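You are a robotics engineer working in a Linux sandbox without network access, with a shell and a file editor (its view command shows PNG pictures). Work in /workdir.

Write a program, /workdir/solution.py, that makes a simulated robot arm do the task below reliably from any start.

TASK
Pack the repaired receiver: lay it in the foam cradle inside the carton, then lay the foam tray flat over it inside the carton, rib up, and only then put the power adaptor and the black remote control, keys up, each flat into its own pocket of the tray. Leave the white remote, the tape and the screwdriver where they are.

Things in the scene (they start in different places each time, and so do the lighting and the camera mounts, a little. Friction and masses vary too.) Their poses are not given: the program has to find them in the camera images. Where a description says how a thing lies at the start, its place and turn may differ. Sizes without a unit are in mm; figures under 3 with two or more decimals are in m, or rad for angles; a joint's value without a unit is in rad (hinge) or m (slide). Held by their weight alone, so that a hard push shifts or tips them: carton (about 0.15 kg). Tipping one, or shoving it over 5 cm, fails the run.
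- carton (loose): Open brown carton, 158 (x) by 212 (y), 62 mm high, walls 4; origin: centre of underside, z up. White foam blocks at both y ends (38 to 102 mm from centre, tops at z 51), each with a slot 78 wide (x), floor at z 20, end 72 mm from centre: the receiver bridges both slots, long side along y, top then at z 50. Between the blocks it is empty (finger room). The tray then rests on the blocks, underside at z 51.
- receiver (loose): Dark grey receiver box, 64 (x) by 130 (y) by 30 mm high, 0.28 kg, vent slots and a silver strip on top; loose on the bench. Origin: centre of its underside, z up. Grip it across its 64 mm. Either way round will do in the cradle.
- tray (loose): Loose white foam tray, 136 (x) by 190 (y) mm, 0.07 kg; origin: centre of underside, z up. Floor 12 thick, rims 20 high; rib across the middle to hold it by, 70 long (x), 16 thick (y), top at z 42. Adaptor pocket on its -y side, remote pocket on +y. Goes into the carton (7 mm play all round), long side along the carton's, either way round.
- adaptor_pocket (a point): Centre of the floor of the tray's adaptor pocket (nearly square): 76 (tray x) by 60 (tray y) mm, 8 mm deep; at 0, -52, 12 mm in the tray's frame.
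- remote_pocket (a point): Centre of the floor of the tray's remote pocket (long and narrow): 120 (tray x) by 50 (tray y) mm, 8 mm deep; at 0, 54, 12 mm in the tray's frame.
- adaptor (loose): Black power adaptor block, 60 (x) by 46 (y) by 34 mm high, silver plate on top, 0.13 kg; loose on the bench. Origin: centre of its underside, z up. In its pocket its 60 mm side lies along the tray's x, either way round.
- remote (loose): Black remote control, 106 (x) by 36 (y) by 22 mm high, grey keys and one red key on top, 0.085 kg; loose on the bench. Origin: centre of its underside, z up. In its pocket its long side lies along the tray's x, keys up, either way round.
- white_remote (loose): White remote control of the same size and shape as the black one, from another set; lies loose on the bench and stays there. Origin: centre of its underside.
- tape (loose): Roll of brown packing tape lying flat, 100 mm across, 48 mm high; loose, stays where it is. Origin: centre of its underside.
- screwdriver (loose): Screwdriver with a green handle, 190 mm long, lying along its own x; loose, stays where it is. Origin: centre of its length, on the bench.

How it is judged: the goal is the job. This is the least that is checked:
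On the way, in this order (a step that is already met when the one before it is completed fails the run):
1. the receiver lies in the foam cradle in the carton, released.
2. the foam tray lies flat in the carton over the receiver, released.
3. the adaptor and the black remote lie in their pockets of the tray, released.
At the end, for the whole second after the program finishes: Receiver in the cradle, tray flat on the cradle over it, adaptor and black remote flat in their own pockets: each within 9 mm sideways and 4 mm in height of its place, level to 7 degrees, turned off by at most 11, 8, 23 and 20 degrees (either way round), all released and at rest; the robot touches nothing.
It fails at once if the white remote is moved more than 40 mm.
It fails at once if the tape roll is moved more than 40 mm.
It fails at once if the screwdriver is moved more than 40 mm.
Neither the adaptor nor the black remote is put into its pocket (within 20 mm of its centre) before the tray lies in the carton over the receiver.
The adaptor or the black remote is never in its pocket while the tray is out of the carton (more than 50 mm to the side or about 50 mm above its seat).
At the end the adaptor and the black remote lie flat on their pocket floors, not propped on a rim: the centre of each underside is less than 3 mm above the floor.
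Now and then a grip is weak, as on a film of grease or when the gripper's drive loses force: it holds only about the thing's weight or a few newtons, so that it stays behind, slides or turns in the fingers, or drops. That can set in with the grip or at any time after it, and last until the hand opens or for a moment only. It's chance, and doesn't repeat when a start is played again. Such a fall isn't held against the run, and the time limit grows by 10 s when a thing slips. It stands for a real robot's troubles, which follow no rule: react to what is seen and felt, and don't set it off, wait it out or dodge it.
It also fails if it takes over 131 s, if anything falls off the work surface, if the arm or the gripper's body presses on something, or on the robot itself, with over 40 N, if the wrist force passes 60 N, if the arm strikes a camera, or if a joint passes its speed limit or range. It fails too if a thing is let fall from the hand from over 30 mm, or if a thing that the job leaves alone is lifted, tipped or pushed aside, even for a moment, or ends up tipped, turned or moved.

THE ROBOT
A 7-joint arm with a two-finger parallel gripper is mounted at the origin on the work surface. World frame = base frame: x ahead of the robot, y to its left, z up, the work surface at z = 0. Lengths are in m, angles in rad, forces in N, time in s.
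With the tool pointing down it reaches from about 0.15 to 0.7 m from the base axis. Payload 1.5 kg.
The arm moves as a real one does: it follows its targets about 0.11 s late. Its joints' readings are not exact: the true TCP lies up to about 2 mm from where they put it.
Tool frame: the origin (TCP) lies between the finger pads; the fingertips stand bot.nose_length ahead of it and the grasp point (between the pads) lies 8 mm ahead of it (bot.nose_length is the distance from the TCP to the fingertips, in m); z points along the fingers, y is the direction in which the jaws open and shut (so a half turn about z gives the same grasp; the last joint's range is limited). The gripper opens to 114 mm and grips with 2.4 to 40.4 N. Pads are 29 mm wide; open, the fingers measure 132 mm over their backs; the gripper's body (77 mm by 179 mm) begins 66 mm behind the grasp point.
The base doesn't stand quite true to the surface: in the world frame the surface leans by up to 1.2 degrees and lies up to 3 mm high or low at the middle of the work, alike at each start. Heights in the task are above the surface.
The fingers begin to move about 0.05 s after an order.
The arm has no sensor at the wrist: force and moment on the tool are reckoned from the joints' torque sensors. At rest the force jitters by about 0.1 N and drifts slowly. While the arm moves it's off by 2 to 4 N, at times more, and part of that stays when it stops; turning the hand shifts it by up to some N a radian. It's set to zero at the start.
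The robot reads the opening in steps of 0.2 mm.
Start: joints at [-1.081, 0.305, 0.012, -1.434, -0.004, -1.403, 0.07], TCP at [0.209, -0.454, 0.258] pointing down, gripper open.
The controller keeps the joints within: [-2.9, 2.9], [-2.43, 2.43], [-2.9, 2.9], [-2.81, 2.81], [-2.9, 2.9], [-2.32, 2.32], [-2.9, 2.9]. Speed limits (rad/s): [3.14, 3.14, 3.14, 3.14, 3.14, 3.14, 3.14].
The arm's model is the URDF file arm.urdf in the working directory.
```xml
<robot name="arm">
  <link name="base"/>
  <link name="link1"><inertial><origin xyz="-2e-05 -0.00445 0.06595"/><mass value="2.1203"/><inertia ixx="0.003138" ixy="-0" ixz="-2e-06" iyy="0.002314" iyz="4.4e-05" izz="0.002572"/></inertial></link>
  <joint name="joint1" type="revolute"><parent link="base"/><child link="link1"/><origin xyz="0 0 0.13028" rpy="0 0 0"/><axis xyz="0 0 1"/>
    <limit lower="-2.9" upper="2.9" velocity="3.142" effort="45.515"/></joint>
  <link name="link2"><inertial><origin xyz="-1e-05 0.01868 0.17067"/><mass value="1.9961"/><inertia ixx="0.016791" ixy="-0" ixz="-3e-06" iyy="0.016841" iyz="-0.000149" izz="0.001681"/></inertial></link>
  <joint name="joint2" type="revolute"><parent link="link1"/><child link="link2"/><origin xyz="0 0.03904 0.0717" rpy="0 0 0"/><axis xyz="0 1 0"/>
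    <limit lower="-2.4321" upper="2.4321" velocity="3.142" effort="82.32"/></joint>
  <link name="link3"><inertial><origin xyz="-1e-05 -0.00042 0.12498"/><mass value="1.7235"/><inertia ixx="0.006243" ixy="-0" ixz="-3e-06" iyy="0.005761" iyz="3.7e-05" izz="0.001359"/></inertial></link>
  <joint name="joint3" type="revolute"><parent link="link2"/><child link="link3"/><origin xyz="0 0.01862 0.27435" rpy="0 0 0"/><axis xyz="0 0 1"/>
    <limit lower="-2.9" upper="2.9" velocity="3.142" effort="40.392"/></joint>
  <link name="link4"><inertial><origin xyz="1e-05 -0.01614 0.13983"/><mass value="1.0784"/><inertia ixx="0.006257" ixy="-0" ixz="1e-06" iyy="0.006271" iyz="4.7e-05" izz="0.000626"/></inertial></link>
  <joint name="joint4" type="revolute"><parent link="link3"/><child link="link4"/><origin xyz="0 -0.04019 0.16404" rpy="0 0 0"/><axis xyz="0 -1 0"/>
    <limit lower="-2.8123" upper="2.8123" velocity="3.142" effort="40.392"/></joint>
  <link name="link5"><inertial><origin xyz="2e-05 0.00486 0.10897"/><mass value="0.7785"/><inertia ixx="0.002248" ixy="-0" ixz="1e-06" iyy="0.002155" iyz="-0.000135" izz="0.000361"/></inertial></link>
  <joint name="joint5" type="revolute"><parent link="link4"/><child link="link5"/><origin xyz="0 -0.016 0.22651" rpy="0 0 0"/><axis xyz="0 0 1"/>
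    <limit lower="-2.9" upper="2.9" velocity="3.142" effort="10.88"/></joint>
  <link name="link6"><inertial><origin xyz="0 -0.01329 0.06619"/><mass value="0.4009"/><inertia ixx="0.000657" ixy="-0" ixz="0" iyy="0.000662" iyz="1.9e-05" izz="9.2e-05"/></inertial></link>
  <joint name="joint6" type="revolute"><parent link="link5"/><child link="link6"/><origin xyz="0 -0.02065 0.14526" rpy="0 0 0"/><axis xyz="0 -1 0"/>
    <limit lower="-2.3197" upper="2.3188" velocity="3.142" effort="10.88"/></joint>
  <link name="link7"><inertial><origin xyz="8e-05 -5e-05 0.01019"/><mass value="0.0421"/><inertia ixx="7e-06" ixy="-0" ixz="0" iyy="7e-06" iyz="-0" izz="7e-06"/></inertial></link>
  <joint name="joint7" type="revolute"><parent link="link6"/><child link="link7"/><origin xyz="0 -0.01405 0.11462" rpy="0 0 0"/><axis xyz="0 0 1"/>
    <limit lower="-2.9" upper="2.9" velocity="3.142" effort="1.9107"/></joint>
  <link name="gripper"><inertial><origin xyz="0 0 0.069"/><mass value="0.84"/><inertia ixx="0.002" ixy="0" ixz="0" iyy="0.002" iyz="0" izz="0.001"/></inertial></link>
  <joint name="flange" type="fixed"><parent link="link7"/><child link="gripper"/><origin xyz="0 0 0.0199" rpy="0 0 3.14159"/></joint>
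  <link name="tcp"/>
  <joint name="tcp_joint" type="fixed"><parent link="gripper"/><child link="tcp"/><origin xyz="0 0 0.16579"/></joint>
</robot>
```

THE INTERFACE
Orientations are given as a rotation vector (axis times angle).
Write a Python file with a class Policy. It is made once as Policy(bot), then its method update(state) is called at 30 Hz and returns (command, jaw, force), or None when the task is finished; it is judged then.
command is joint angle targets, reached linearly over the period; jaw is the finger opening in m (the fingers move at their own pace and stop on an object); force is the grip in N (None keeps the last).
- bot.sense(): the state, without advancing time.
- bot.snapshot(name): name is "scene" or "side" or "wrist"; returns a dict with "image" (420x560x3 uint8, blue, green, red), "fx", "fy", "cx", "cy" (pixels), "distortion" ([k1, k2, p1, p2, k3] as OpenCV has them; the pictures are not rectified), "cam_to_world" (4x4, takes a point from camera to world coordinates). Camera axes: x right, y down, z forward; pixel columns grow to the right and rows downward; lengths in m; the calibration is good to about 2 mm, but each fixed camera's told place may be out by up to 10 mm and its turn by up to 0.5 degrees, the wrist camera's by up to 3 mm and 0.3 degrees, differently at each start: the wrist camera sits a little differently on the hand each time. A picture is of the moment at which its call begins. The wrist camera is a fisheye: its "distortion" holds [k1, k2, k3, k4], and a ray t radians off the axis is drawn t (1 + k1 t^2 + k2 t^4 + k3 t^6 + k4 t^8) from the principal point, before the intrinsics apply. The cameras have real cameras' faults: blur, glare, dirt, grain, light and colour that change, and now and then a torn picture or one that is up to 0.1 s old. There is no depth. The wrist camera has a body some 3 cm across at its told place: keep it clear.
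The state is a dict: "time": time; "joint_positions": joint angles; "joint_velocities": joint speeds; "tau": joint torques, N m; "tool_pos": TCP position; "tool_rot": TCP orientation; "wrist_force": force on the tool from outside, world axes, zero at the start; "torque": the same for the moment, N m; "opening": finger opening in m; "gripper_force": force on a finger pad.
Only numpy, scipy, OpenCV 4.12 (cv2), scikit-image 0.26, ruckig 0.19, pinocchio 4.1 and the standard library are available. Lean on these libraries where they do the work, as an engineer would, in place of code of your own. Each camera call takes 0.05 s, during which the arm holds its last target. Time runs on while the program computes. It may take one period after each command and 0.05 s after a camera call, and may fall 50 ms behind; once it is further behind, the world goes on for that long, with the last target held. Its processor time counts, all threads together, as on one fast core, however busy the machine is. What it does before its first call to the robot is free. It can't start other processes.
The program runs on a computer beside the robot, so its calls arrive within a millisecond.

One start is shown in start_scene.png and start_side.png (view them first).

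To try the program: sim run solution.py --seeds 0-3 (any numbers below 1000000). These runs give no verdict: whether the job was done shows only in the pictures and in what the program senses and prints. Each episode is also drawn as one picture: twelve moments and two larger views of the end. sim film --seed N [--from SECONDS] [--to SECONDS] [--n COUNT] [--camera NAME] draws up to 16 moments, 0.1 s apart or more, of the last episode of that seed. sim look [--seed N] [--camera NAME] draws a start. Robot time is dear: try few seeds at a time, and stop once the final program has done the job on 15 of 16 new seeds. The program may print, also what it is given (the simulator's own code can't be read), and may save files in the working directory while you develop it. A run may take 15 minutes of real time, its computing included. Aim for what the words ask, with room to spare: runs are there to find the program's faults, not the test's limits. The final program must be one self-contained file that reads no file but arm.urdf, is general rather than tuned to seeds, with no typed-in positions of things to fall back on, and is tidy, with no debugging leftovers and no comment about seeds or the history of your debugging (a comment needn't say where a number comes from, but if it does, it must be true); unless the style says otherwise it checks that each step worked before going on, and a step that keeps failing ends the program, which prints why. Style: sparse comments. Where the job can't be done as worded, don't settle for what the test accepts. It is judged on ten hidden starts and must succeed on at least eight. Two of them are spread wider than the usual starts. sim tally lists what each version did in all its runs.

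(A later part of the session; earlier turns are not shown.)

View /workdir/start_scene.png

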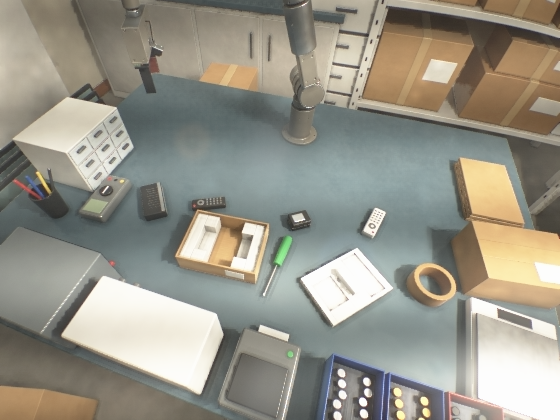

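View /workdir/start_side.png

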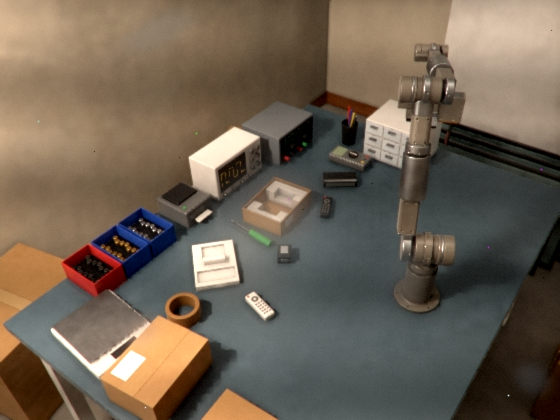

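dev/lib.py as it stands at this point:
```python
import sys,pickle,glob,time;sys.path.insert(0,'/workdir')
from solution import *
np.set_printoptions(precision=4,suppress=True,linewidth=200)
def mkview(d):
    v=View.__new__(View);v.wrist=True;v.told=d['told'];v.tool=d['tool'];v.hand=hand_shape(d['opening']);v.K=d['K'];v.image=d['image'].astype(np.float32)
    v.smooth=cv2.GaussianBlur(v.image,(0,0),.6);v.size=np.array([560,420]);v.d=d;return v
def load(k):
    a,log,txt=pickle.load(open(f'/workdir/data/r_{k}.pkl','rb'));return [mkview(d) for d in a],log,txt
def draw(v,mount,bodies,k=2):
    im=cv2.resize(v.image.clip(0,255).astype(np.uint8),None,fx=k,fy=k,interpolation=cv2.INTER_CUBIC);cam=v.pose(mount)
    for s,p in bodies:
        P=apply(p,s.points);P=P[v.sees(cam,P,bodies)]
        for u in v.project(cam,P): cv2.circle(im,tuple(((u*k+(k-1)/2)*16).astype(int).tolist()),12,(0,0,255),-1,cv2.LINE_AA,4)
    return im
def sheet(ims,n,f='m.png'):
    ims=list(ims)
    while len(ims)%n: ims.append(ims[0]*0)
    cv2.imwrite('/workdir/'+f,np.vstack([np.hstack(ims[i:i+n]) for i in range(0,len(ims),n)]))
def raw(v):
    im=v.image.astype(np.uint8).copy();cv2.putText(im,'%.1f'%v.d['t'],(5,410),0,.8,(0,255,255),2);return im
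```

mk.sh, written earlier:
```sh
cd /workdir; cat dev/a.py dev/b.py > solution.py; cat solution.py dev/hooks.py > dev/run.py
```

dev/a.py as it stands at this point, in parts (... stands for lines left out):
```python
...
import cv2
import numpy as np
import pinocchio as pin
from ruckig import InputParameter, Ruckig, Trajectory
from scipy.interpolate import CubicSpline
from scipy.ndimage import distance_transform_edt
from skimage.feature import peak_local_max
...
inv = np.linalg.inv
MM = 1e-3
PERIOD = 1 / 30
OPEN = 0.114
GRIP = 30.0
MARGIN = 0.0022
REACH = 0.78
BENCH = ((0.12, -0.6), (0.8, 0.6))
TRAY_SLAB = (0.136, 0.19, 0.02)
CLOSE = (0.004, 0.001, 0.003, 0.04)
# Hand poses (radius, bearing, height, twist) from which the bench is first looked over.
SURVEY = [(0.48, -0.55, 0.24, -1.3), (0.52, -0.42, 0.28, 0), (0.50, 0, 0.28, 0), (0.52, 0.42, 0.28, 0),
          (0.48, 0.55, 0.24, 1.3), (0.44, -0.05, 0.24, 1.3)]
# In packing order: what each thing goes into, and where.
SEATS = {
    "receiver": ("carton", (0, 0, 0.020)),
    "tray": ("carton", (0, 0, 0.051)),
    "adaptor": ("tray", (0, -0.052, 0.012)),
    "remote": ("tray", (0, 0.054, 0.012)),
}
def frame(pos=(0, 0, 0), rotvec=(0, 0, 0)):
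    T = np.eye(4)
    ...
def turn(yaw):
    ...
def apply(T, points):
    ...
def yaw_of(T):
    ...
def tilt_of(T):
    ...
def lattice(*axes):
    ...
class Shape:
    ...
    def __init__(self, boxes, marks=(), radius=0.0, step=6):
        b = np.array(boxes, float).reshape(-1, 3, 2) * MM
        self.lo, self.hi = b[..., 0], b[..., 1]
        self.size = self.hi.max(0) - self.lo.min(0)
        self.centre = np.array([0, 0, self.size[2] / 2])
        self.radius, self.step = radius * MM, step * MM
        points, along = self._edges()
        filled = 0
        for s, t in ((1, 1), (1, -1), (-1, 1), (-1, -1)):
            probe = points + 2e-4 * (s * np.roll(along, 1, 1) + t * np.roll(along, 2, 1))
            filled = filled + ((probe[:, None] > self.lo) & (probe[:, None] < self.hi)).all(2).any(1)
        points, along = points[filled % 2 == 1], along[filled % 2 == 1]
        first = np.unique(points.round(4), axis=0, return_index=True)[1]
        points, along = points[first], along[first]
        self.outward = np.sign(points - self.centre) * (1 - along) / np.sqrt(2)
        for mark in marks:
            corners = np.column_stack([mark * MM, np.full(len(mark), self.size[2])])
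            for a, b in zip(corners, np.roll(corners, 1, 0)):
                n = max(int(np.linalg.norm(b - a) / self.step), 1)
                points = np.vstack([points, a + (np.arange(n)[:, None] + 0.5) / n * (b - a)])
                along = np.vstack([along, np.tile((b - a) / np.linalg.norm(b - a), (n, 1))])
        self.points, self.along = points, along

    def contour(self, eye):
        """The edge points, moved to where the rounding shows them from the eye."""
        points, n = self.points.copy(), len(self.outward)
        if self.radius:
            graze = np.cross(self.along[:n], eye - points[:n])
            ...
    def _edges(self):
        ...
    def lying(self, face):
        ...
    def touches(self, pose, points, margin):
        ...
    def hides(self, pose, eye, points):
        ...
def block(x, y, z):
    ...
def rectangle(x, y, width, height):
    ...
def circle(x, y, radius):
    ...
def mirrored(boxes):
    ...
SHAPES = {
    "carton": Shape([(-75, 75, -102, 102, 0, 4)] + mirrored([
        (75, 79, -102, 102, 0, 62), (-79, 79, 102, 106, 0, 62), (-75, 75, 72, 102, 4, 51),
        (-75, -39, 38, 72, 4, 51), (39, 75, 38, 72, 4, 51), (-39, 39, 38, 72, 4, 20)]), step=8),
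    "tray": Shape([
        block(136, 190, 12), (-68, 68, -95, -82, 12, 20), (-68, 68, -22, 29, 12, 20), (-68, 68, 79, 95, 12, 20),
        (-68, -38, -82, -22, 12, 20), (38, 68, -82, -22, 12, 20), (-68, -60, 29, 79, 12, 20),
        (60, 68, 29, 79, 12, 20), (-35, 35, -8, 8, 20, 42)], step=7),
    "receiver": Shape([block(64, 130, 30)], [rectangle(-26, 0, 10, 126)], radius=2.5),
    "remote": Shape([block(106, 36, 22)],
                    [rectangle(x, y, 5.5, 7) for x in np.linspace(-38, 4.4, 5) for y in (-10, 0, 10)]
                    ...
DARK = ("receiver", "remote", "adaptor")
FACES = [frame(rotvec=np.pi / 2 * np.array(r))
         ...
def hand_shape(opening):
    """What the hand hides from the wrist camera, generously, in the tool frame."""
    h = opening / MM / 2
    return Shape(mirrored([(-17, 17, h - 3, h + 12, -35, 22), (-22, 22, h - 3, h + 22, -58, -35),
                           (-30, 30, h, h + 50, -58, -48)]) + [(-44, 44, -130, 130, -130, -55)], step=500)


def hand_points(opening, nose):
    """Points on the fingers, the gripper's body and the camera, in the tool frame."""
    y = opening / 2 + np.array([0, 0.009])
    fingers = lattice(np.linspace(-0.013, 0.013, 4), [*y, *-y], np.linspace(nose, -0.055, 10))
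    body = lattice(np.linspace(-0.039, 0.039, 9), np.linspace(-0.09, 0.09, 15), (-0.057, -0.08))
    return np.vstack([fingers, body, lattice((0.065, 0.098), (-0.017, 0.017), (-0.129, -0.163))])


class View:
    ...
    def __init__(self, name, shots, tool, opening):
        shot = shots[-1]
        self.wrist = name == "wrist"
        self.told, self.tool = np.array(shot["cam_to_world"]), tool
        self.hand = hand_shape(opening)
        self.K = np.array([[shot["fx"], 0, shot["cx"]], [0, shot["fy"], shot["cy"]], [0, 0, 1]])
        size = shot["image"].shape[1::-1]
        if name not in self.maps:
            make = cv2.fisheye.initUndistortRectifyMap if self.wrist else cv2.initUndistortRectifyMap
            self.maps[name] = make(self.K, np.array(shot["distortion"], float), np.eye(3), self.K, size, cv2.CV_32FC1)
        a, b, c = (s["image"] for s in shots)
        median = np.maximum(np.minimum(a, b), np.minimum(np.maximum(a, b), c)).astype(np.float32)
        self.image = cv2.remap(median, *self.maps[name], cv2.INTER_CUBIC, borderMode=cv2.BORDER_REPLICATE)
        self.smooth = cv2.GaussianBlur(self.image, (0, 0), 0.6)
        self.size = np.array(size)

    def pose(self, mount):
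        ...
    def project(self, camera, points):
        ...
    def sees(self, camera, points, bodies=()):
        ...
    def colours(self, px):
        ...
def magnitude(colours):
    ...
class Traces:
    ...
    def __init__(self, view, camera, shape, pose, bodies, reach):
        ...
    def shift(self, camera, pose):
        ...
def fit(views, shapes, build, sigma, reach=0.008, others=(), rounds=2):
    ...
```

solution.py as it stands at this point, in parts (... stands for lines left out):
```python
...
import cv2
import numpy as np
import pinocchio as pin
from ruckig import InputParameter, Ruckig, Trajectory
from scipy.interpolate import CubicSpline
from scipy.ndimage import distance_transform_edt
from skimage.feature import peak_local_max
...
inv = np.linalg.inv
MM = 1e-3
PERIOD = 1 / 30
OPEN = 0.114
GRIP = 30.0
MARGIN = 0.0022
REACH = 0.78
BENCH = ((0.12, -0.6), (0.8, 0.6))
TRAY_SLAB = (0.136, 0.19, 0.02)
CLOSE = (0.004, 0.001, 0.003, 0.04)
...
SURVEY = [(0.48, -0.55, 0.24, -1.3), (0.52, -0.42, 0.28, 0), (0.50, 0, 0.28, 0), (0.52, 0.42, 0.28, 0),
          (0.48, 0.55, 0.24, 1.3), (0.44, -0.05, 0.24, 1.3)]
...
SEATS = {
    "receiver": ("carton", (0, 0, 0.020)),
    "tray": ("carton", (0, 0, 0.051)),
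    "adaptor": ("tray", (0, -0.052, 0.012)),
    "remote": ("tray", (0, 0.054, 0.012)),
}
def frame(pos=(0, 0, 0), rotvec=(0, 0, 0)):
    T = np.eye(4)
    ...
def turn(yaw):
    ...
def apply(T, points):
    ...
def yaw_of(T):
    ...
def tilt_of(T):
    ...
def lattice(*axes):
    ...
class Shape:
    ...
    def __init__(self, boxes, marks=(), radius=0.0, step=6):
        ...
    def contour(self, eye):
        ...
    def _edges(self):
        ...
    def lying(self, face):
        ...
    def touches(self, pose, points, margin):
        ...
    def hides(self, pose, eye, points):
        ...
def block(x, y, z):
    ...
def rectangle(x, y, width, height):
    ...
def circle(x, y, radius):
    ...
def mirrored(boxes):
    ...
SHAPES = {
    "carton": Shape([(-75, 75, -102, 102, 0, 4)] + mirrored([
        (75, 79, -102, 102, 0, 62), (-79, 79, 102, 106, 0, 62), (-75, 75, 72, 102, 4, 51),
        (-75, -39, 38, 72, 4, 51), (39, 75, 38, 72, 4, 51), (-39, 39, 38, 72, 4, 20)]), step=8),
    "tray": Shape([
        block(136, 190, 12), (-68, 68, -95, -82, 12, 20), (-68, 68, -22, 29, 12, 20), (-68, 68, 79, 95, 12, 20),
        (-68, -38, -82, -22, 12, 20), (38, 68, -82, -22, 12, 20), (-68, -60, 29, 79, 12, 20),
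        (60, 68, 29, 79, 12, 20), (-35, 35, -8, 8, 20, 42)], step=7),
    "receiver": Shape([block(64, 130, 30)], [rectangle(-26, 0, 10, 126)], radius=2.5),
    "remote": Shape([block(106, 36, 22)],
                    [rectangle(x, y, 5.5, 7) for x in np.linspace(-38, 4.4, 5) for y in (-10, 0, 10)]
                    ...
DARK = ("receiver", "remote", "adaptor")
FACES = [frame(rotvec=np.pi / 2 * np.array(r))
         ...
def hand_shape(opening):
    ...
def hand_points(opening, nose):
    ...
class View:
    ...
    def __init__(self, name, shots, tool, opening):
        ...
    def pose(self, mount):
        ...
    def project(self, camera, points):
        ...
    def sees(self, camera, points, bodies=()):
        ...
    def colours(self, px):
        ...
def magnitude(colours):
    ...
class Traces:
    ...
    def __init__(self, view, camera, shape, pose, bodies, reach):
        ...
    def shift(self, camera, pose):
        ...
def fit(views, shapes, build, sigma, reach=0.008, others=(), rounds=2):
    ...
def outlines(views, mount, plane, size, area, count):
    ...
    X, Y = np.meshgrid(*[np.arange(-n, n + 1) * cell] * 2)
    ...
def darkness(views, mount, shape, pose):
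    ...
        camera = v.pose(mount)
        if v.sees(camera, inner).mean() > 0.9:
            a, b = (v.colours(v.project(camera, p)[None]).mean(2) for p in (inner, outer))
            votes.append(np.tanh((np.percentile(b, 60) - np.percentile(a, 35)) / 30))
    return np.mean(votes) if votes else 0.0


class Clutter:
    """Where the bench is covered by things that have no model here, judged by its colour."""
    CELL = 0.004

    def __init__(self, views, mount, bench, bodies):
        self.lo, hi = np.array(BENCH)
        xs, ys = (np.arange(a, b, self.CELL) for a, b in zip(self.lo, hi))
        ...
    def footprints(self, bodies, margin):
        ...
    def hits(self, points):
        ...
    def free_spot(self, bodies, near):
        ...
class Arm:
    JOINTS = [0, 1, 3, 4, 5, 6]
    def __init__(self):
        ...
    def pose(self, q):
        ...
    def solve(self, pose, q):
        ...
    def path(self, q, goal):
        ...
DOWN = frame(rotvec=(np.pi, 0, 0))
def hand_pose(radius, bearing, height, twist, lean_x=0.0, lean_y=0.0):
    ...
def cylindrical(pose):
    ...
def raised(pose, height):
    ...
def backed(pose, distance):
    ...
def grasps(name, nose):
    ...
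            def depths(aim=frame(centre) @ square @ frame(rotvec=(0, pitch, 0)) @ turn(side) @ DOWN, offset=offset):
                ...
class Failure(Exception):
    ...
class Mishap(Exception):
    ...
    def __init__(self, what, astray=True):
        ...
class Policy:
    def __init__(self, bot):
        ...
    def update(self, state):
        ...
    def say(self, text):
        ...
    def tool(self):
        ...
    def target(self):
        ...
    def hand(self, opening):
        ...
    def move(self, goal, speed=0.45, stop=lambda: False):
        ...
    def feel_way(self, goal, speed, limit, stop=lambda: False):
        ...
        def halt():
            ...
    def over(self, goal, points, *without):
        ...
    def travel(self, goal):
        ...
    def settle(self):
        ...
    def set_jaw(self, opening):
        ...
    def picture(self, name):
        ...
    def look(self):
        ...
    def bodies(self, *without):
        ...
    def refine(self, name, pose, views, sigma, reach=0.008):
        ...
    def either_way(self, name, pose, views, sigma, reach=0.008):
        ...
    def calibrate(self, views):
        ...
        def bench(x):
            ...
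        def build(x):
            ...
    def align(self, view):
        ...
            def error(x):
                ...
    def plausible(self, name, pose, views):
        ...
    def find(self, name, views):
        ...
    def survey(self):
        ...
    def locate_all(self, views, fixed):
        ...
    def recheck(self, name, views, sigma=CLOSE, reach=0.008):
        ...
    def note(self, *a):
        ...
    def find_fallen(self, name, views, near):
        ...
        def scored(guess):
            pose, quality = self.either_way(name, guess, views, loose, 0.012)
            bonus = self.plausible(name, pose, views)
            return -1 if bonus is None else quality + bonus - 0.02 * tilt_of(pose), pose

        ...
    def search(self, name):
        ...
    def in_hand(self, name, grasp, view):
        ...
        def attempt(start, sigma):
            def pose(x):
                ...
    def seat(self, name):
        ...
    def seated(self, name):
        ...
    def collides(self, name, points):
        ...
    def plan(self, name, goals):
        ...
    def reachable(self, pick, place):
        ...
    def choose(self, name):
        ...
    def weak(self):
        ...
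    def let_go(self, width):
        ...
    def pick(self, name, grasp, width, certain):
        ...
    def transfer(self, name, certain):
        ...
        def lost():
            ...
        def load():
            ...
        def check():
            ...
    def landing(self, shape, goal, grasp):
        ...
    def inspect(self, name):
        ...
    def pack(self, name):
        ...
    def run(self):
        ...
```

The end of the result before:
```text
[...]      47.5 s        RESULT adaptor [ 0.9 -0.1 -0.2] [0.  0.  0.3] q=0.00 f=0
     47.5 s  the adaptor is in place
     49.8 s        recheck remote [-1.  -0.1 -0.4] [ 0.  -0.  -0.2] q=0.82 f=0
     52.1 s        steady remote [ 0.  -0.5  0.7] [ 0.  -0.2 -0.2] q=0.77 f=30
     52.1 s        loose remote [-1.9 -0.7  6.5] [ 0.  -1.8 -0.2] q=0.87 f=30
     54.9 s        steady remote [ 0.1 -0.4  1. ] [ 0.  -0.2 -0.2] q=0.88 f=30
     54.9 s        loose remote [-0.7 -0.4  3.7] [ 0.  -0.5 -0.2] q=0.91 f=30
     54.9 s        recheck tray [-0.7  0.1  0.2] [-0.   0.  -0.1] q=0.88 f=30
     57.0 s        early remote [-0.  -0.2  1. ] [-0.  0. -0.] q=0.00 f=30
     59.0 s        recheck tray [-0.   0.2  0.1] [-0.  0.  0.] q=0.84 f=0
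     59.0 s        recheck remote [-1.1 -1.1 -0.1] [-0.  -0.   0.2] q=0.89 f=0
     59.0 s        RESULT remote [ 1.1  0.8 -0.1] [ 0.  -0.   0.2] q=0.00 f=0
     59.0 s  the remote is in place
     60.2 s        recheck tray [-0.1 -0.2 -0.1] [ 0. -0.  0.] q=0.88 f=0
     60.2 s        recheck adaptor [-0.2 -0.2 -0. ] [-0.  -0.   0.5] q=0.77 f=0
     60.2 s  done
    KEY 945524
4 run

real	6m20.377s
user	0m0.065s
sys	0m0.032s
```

```bash
cd /workdir; sim film --seed 0 --from 19 --to 84 --n 16 --camera wrist; cd dev; python3 -c "
from lib import *
V,log,_=load(926867)
print([round(v.d['t'],1) for v in V])
sheet([raw(v)[:340] for v in V[7:39]],4,'m0.png')
O=[]
for k,ts in((931658,(46.3,49.1,57.7)),(945008,(41.3,45.2,19.7)),(945524,(43.4,52.1)),(926867,(19.6,109.5,121.9,119.0))):
    V,log,_=load(k)
    for t in ts:
        i=np.argmin([abs(v.d['t']-t) for v in V]);v=V[i]
        n='receiver' if abs(v.d['opening']-.064)<.002 else 'adaptor' if v.d['opening']>.04 else 'remote'
        j=i
        while V[j].d['opening']<v.d['opening']+.003: j-=1
        p=V[j+1].d['poses'][n];T=V[j+1].tool;b=inv(T)@p;b[:3,3]=(0,0,.0245 if n=='receiver' else .0305)
        O.append(draw(v,v.d['mount'],[(SHAPES[n],v.tool@b)],4)[620:1260,870:1370])
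sheet(O,4)
"
```

View /workdir/m.png

View /workdir/m0.png

```text
picture: /workdir/pics/part_0_0.png
[0.7, 2.4, 4.2, 5.7, 7.2, 8.8, 10.5, 14.9, 17.2, 19.6, 22.5, 26.3, 27.8, 29.2, 32.5, 35.0, 37.7, 42.5, 45.0, 47.2, 50.5, 56.2, 57.3, 58.9, 60.4, 63.5, 66.0, 69.7, 71.8, 74.3, 77.4, 83.6, 85.8, 88.4, 91.5, 94.6, 97.1, 98.8, 100.2, 101.7, 104.5, 106.7, 109.5, 114.0, 116.7, 119.0, 121.9, 124.6, 127.8, 129.2]
```

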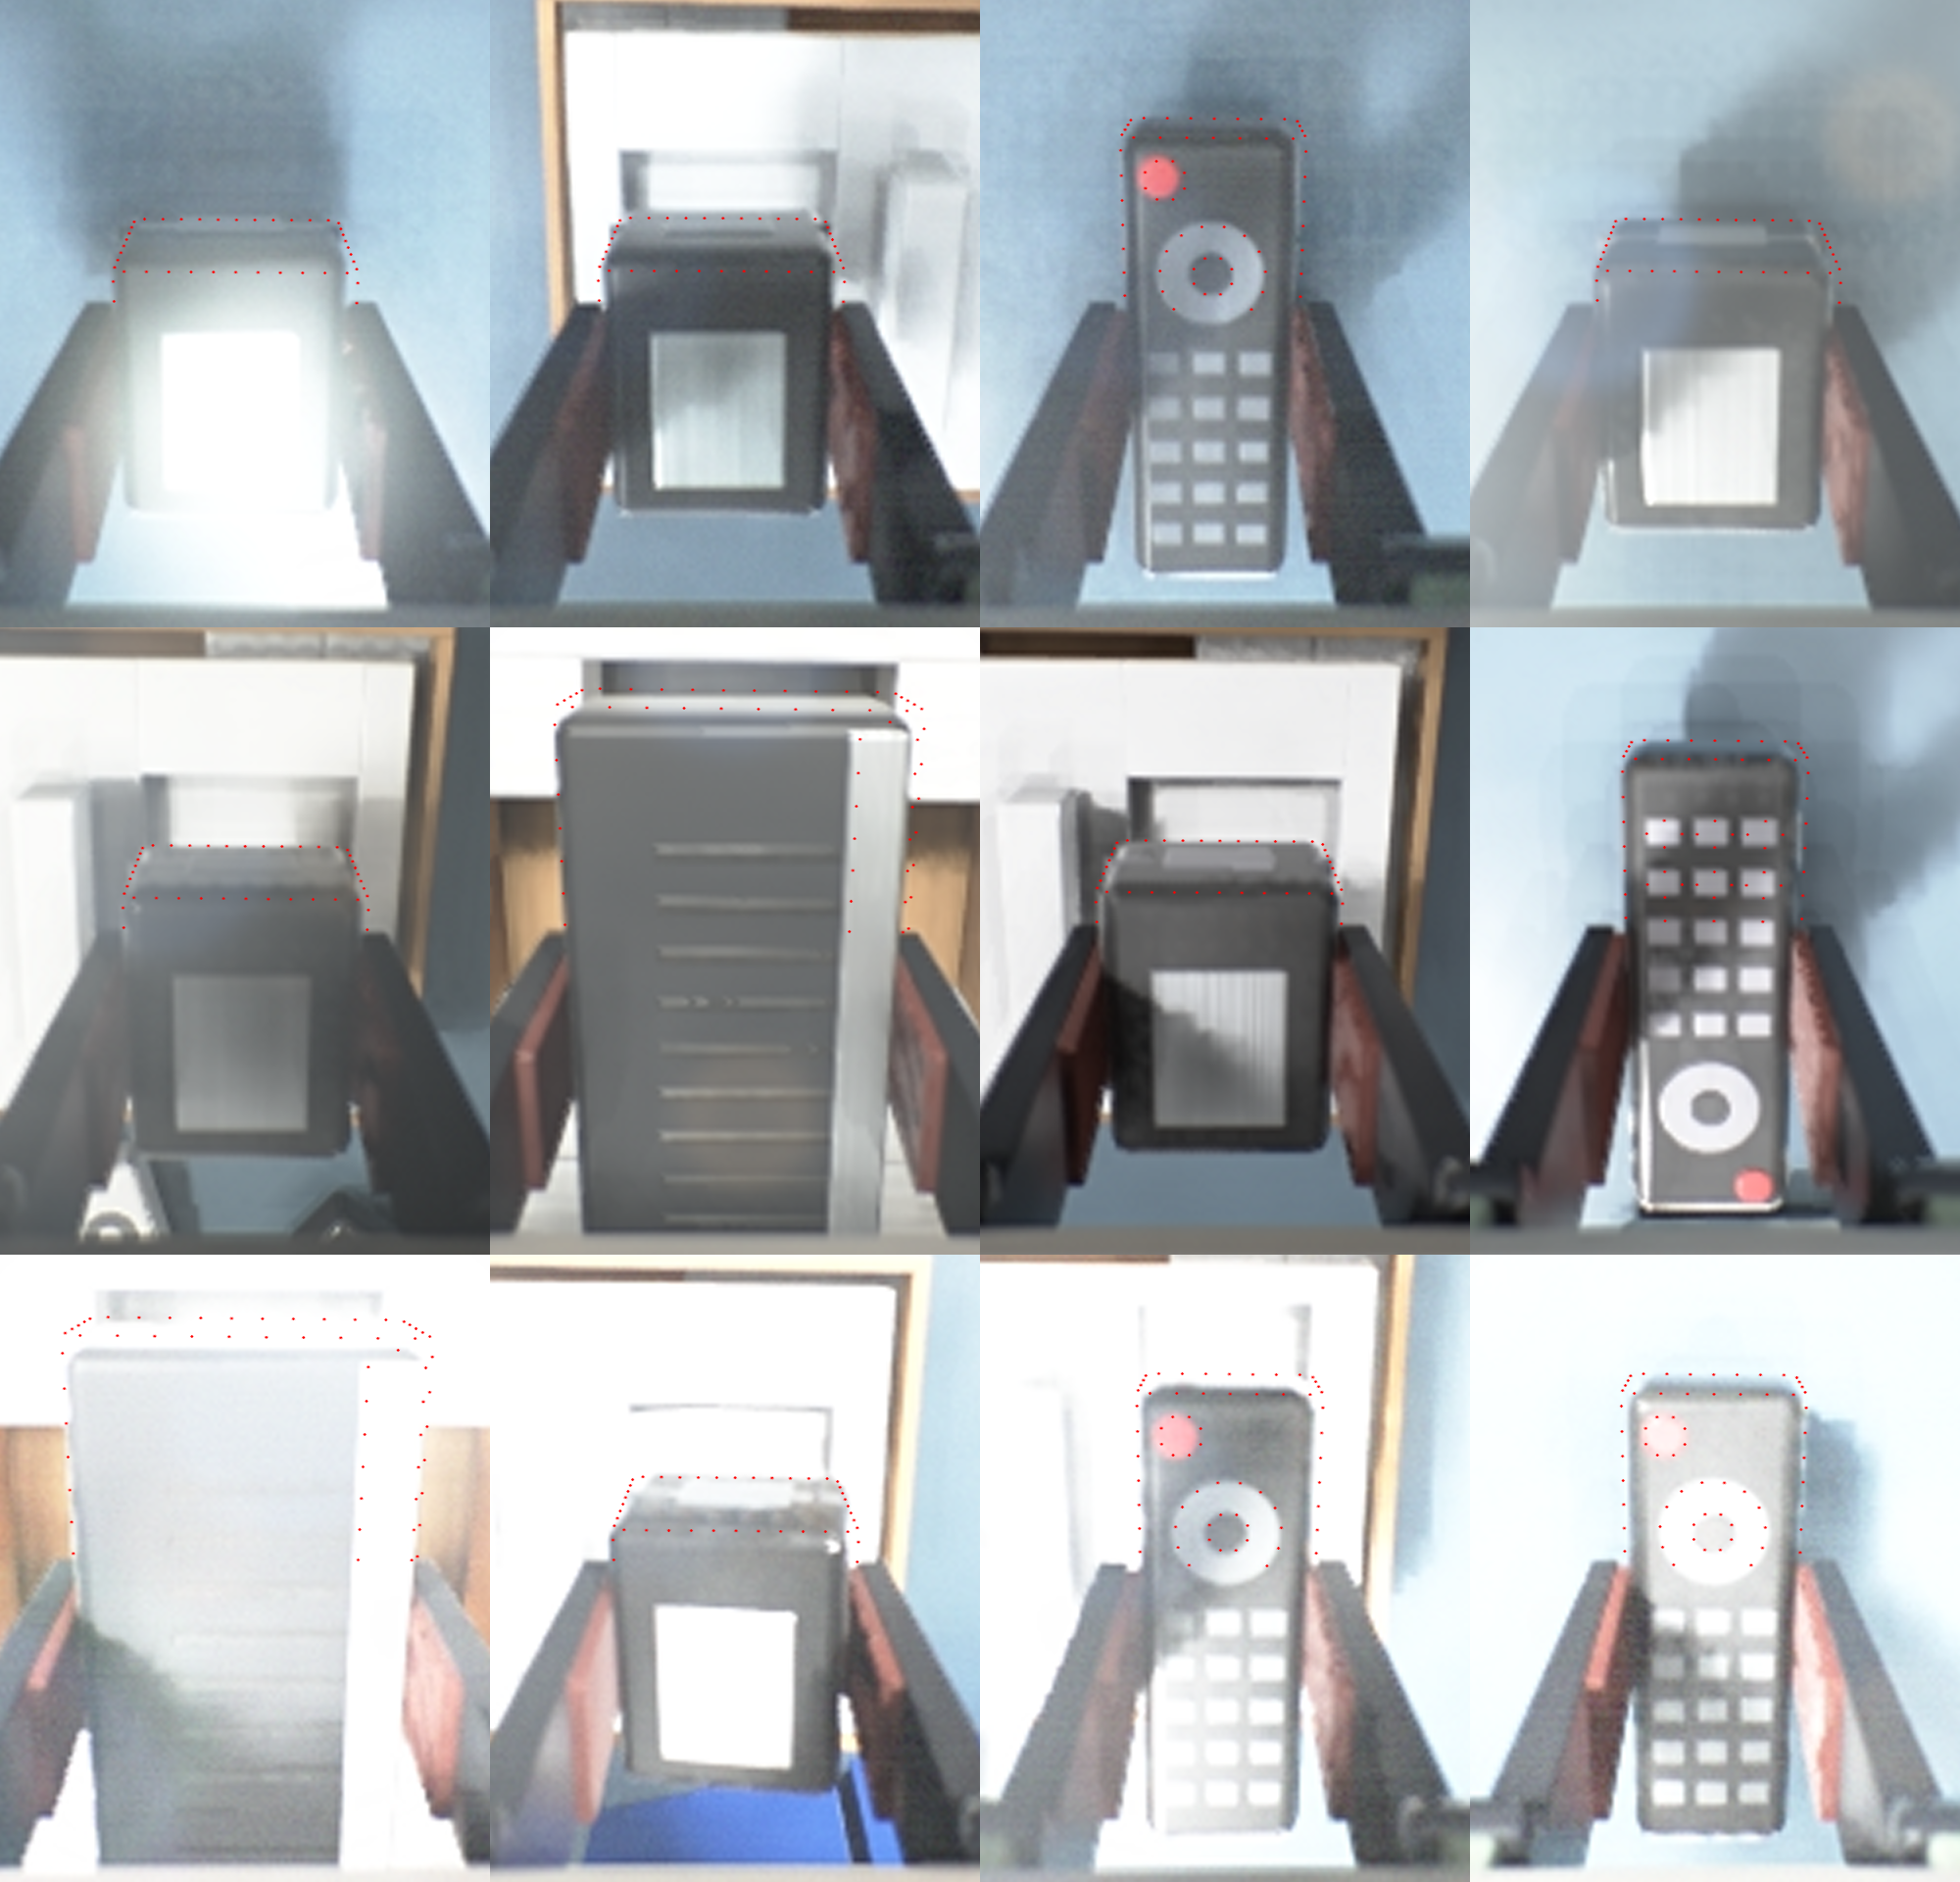

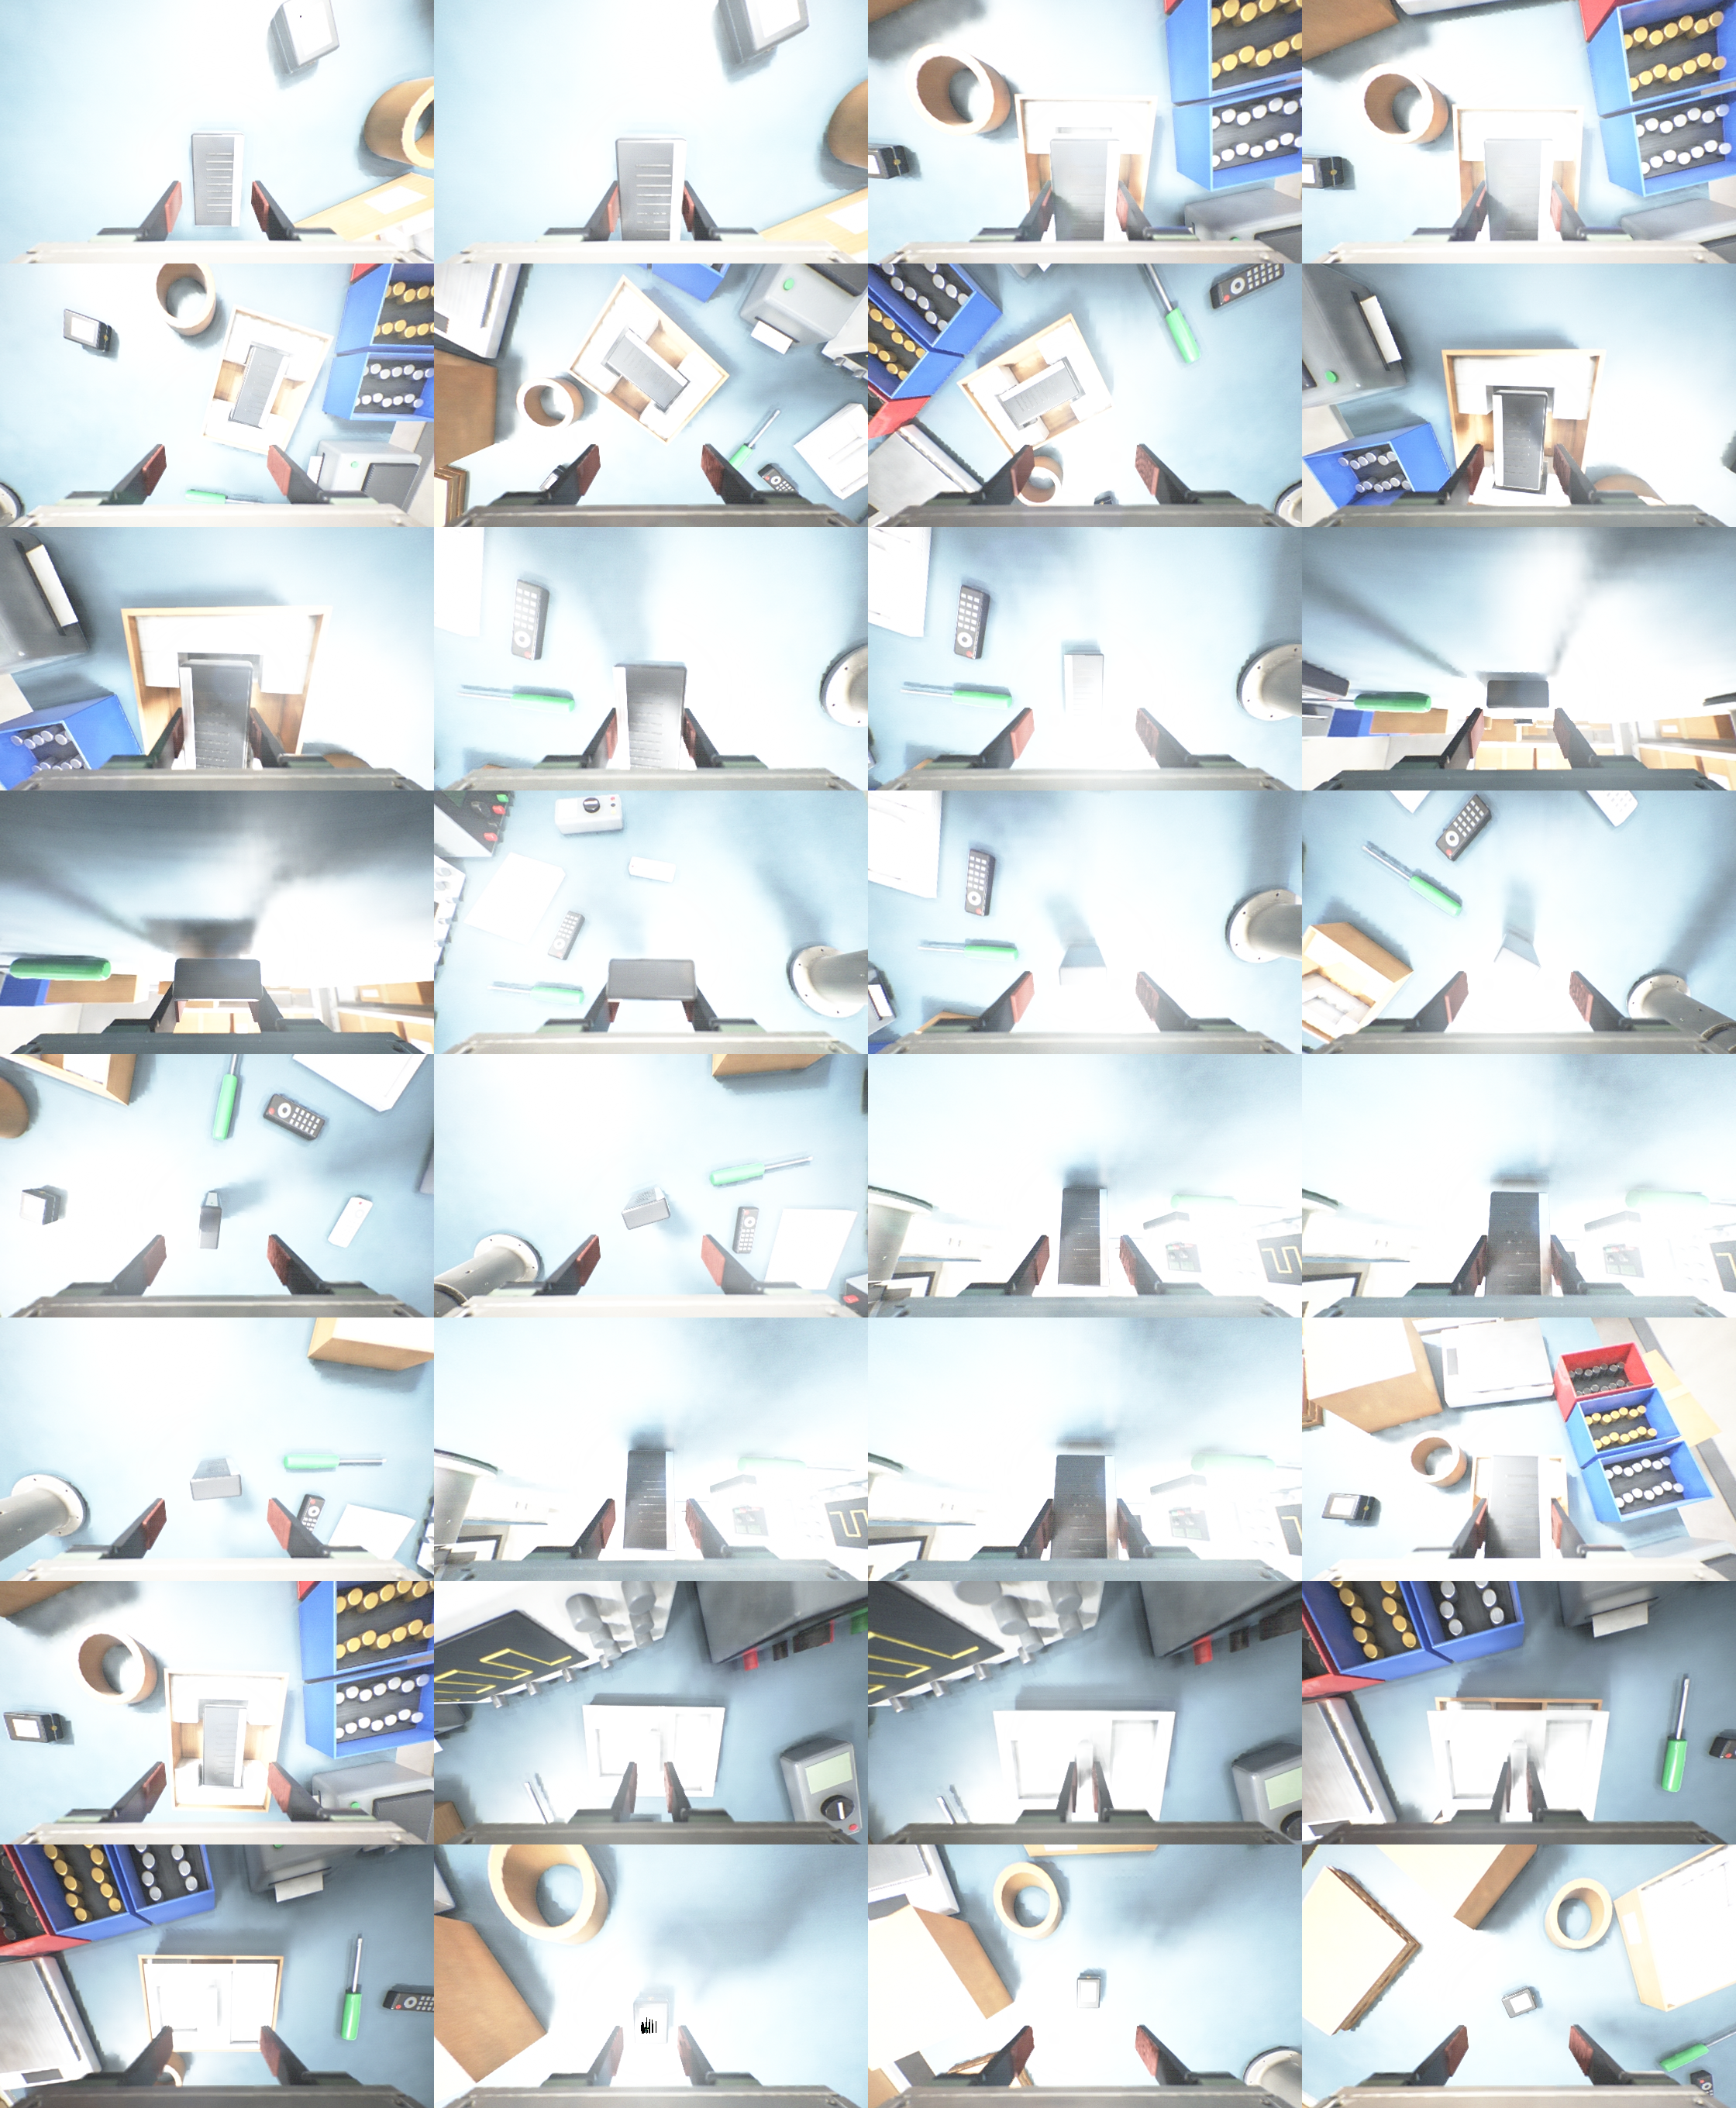

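```bash
cd /workdir; python3 - <<'E'
a=open('dev/a.py').read()
i=a.index('    return Shape(mirrored([(-17, 17');j=a.index('def hand_points')
a=a[:i]+'''    return Shape(mirrored([(-14, 14, h + 0.5, h + 11, -60, 21), (-17, 17, h, h + 60, -75, -55)]), step=500)


'''+a[j:]
a=a.replace('"""What the hand hides from the wrist camera, generously, in the tool frame."""','"""The fingers and their slides in the tool frame."""')
a=a.replace('''        self.size = np.array(size)
''','''        self.size = np.array([size[0], BODY_ROW if self.wrist else size[1]])
''')
a=a.replace("TRAY_SLAB =","BODY_ROW = 305  # the gripper's body fills the wrist picture below this row\nTRAY_SLAB =")
a=a.replace('''        self.points, self.along = points, along
''','''        self.points, self.along = points, along
        top = lattice(*[np.arange(-s / 2 + 0.004, s / 2 - 0.0035, 0.002) for s in self.size[:2]], [self.size[2]])
        depth = np.array([[cv2.pointPolygonTest(np.float32(m), p[:2] / MM, True) for p in top] for m in marks])
        if marks:
            clear, marked = np.abs(depth).min(0) > 1.2, (depth > 0).sum(0) == 1
            self.marked, self.plain = top[clear & marked], top[clear & ~marked]
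''')
a=a.replace('''        top = lattice(*[np.arange(-s / 2 + 0.004, s / 2 - 0.0035, 0.002) for s in self.size[:2]], [self.size[2]])
        depth = np.array([[cv2.pointPolygonTest(np.float32(m), p[:2] / MM, True) for p in top] for m in marks])
        if marks:
''','''        if marks:
            top = lattice(*[np.arange(-s / 2 + 0.004, s / 2 - 0.0035, 0.002) for s in self.size[:2]], [self.size[2]])
            depth = np.array([[cv2.pointPolygonTest(np.float32(m), p[:2] / MM, True) for p in top] for m in marks])
''')
open('dev/a.py','w').write(a)
s=open('dev/b.py').read()
s=s.replace('''class Clutter:''','''def marking(views, mount, shape, pose):
    """From -1, where the top shows none of its marks, to 1; 0 if no view faces the top."""
    votes = []
    for v in views:
        camera = v.pose(mount)
        eye = apply(inv(pose), camera[:3, 3])
        marked, plain = (p[v.sees(camera, p)] for p in (apply(pose, shape.marked), apply(pose, shape.plain)))
        if eye[2] > 0.4 * np.linalg.norm(eye) and len(marked) > len(shape.marked) / 2 and len(plain):
            a, b = (np.median(v.colours(v.project(camera, p)[None]).mean(2)) for p in (marked, plain))
            votes.append(2 * np.tanh(abs(a - b) / 25) - 1)
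    return np.mean(votes) if votes else 0.0


class Clutter:''')
s=s.replace('''            return -1 if bonus is None else quality + bonus - 0.02 * tilt_of(pose), pose
''','''            if bonus is None:
                return -1, pose
            if name in DARK:
                bonus += 0.15 * marking(views, self.mount, shape, pose)
            return quality + bonus - 0.015 * tilt_of(pose), pose
''')
open('dev/b.py','w').write(s)
l=open('dev/lib.py').read().replace('[560,420]','[560,BODY_ROW]');open('dev/lib.py','w').write(l)
E
sh dev/mk.sh; cd dev; cat > t8.py <<'E'
from lib import *
import os,re;os.chdir('/workdir')
class B: nose_length=.019
class Q(Policy):
    def note(s,what,name,old,new,q):
        d=inv(old)@new
        print(f"  {what} {(d[:3,3]*1e3).round(1)} {np.degrees(cv2.Rodrigues(d[:3,:3])[0].ravel()).round(1)} q={q:.2f}",end='')
for k in sys.argv[1:]:
    V,log,txt=load(k);P=Q(B);g=None
    for i,v in enumerate(V):
        m=[t for tt,t in txt if abs(tt-v.d['t'])<.01 and 'steady' in t]
        if not m: g=None;continue
        n=m[0].split()[1];P.mount=v.d['mount']
        if g is None:
            g=inv(v.d['poses'][n])@raised(v.tool,-.014)
            if tilt_of(g@DOWN)>.1: g=None;continue
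            g=frame((0,0,dict(receiver=.0245,tray=.0425).get(n,.0305)),(0,0,np.round(yaw_of(g)/np.pi*2)*np.pi/2))@DOWN
        print(k,'%.1f'%v.d['t'],n,end='');r=P.in_hand(n,g,v);print('' if r is g else ' SLIP')
E
OPENBLAS_NUM_THREADS=1 python3 t8.py 926867 931658 945008 945524
cat > t9.py <<'E'
from lib import *
import os,re;os.chdir('/workdir')
class B: nose_length=.019
V,log,txt=load(926867);P=Policy(B)
for ids,n,near in(((11,12,13),'receiver',(.63,.29,0)),((22,23,24),'receiver',(.38,-.03,0)),((37,38,39),'adaptor',(.326,.38,0))):
    v=V[ids[0]];P.mount=v.d['mount'];P.bench=v.d['bench'];P.poses=dict(v.d['poses']);t=time.process_time()
    sc,p=P.find_fallen(n,[V[i] for i in ids],np.array(near));print(n,sc,p[:3,3],p[2,:3],marking([V[i] for i in ids],P.mount,SHAPES[n],p),time.process_time()-t)
E
OPENBLAS_NUM_THREADS=1 python3 t9.py
```

```text
926867 17.2 receiver  steady [-0.6  0.6 -0.2] [-0.1  0.1 -0.2] q=0.69  loose [-2.6  0.7  0.8] [-0.1 -8.3  0.2] q=0.71
926867 19.6 receiver  steady [-1.2 -0.2  0.3] [-0.1  0.3  0.1] q=0.56  loose [-3.1 -0.8 -2. ] [-0.1 -8.3  0.1] q=0.64
926867 22.5 receiver  steady [-0.8 -0.4  0.3] [-0.   0.1  0.1] q=0.51  loose [-2.8 -0.6 -0.8] [-0.1 -7.  -0.3] q=0.63
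926867 88.4 tray  steady [ 0.8 -0.7  0.3] [-0.2 -0.5 -0.3] q=0.52  loose [ 2.1 -0.3  2.3] [-0.8 -3.4 -0.2] q=0.55
926867 91.5 tray  steady [ 0.7 -0.1  0.7] [-0.1 -0.4 -0.3] q=0.51  loose [1.9 0.5 3. ] [-0.7 -2.8 -0.4] q=0.53
926867 106.7 adaptor  steady [-0.8 -1.3  0.4] [-0.1  0.3 -0.4] q=0.72  loose [-0.7 -1.3  0. ] [-0.2  4.  -0.2] q=0.75
926867 109.5 adaptor  steady [ 0.2 -1.3  0.9] [-0.1  0.4 -0.1] q=0.64  loose [-0.5 -1.3  1.8] [-0.2  1.8 -0.1] q=0.67
926867 119.0 remote  steady [-0.8  0.2  1. ] [ 0.  -0.2 -0. ] q=0.81  loose [-1.3  0.2  2.6] [-0.  -1.5 -0. ] q=0.83
926867 121.9 remote  steady [-0.6 -0.9  0.8] [ 0.  -0.1 -0. ] q=0.77  loose [-2.1 -0.7  4.8] [ 0.  -3.   0.2] q=0.82
926867 124.6 remote  steady [-0.8 -0.5  0.9] [ 0.  -0.5 -0.4] q=0.74  loose [-1.6 -0.4  3.5] [ 0.  -3.2 -0.3] q=0.77
931658 17.2 receiver  steady [-0.4 -0.2  1.3] [-0.  -0.4 -0.1] q=0.88  loose [-0.4 -0.3  1.9] [-0.  -1.  -0.1] q=0.89
931658 19.4 receiver  steady [-0.4 -1.   1.4] [ 0.  -0.3  0.1] q=0.85  loose [-0.6 -1.2  3.2] [-0.  -0.7  0. ] q=0.88
931658 28.7 tray  steady [ 0.5 -0.7 -0.3] [-0.2 -0.2 -0.2] q=0.75  loose [ 0.4 -0.7 -0.5] [-0.2  0.6 -0.2] q=0.75
931658 35.1 tray  steady [ 0.4 -0.8 -0.4] [-0.2  0.2 -0.4] q=0.73  loose [ 0.4 -0.8 -0.3] [-0.2  0.4 -0.4] q=0.73
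931658 38.3 tray  steady [-0.1 -0.1  0.5] [-0.1  0.6 -0.6] q=0.75  loose [-0.5 -0.1  0.7] [-0.1  1.3 -0.6] q=0.76
931658 46.3 adaptor  steady [ 1.1 -0.7  0.7] [-0.  -0.2 -0.4] q=0.37  loose [-0.2 -1.   6. ] [-0.  -0.8 -0.1] q=0.43
931658 49.1 adaptor  steady [ 1.6 -0.6  3.4] [ 0.   0.1 -0.3] q=0.61  loose [ 1.5 -0.5  8. ] [-0.1 -3.6 -0.1] q=0.75 SLIP
931658 57.7 remote  steady [ 0.1 -0.7  0.9] [-0.   0.1  0. ] q=0.82  loose [-1.3 -0.7  4.3] [-0.  -1.9 -0.2] q=0.86
931658 60.4 remote  steady [-0.  -0.7  1.6] [-0.   0.2 -0.2] q=0.85  loose [-0.7 -0.7  3. ] [-0.  -0.1 -0.1] q=0.86
945008 16.8 receiver  steady [-0.1 -0.7  0.9] [-0.  -0.4 -0.2] q=0.89  loose [-0.2 -0.7  1.4] [ 0.  -1.1 -0.2] q=0.90
945008 19.7 receiver  steady [-0.8 -1.   1. ] [-0.  -0.4 -0.3] q=0.88  loose [-0.9 -0.9  2. ] [-0.  -1.1 -0.3] q=0.90
945008 29.0 tray  steady [ 0.4 -0.8 -0.8] [-0.1 -0.4 -0.4] q=0.75  loose [ 0.6 -0.8 -0.9] [-0.1 -0.6 -0.4] q=0.76
945008 32.4 tray  steady [-0.2 -0.7  0.2] [-0.  -0.4 -0.4] q=0.77  loose [-0.1 -0.7  0.1] [-0.  -0.8 -0.5] q=0.78
945008 41.3 adaptor  steady [-0.1 -1.1  1.1] [-0.   0.1 -0.3] q=0.67  loose [-1.3 -1.   3.6] [-0.1  1.  -0.5] q=0.71
945008 45.2 adaptor  steady [-0.  -0.4  1.6] [ 0.   0.5 -0.3] q=0.61  loose [-1.  -0.4  3. ] [-0.   2.7 -0.1] q=0.65
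945008 53.7 remote  steady [-0.6 -0.8  1.2] [-0.  -0.1 -0.2] q=0.83  loose [-1.3 -0.8  3.2] [ 0.  -1.4 -0.2] q=0.85
945008 56.6 remote  steady [-0.7 -1.2  0.7] [ 0.   0.1 -0. ] q=0.82  loose [-1.  -1.2  1.5] [ 0.  -0.2 -0.1] q=0.82
945524 16.8 receiver  steady [ 0.5 -0.3  0.8] [ 0.  -0.4 -0.2] q=0.86  loose [-2.3 -0.2  0.9] [ 0.  -1.8 -0.1] q=0.92
945524 19.3 receiver  steady [-1.2 -0.8  0.9] [-0.  -0.3 -0.2] q=0.88  loose [-1.4 -0.6  1.8] [-0.  -0.1 -0.2] q=0.89
945524 28.3 tray  steady [ 0.8 -0.1 -0.7] [-0.1  0.1 -0.4] q=0.83  loose [ 0.8 -0.1 -0.7] [-0.1  0.2 -0.4] q=0.83
945524 31.2 tray  steady [-0.   0.3 -0.1] [-0.1 -0.3 -0.4] q=0.80  loose [ 0.1  0.3 -0. ] [-0.1 -0.4 -0.4] q=0.81
945524 39.8 adaptor  steady [-0.5 -0.1  2.2] [ 0.1  0.4 -0.5] q=0.70  loose [-1.4 -0.1  3.9] [ 0.1  1.2 -0.5] q=0.73
945524 43.4 adaptor  steady [-0.2 -0.1  1.8] [ 0.   0.8 -0.7] q=0.75  loose [-1.  -0.   2.7] [ 0.   2.8 -0.7] q=0.80
945524 52.1 remote  steady [ 0.  -0.6  0.5] [ 0.  -0.5 -0.3] q=0.86  loose [-1.2 -0.6  4.2] [ 0.  -4.  -0.4] q=0.91
945524 54.9 remote  steady [ 0.1 -0.4  1. ] [ 0.  -0.5 -0.3] q=0.87  loose [-0.2 -0.4  2.5] [ 0.  -2.3 -0.3] q=0.90
receiver 0.9717489390820044 [0.6355 0.2941 0.0165] [-0.2005 -0.0483  0.9785] 0.7178428 4.219275411
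receiver 0.6750028191642339 [0.3521 0.0294 0.0588] [0.0117 0.9987 0.0496] 0.0 4.540142446
adaptor 0.9961573010063833 [ 0.3291  0.3817 -0.0022] [0.0621 0.0051 0.9981] 0.61045337 4.222512044
```

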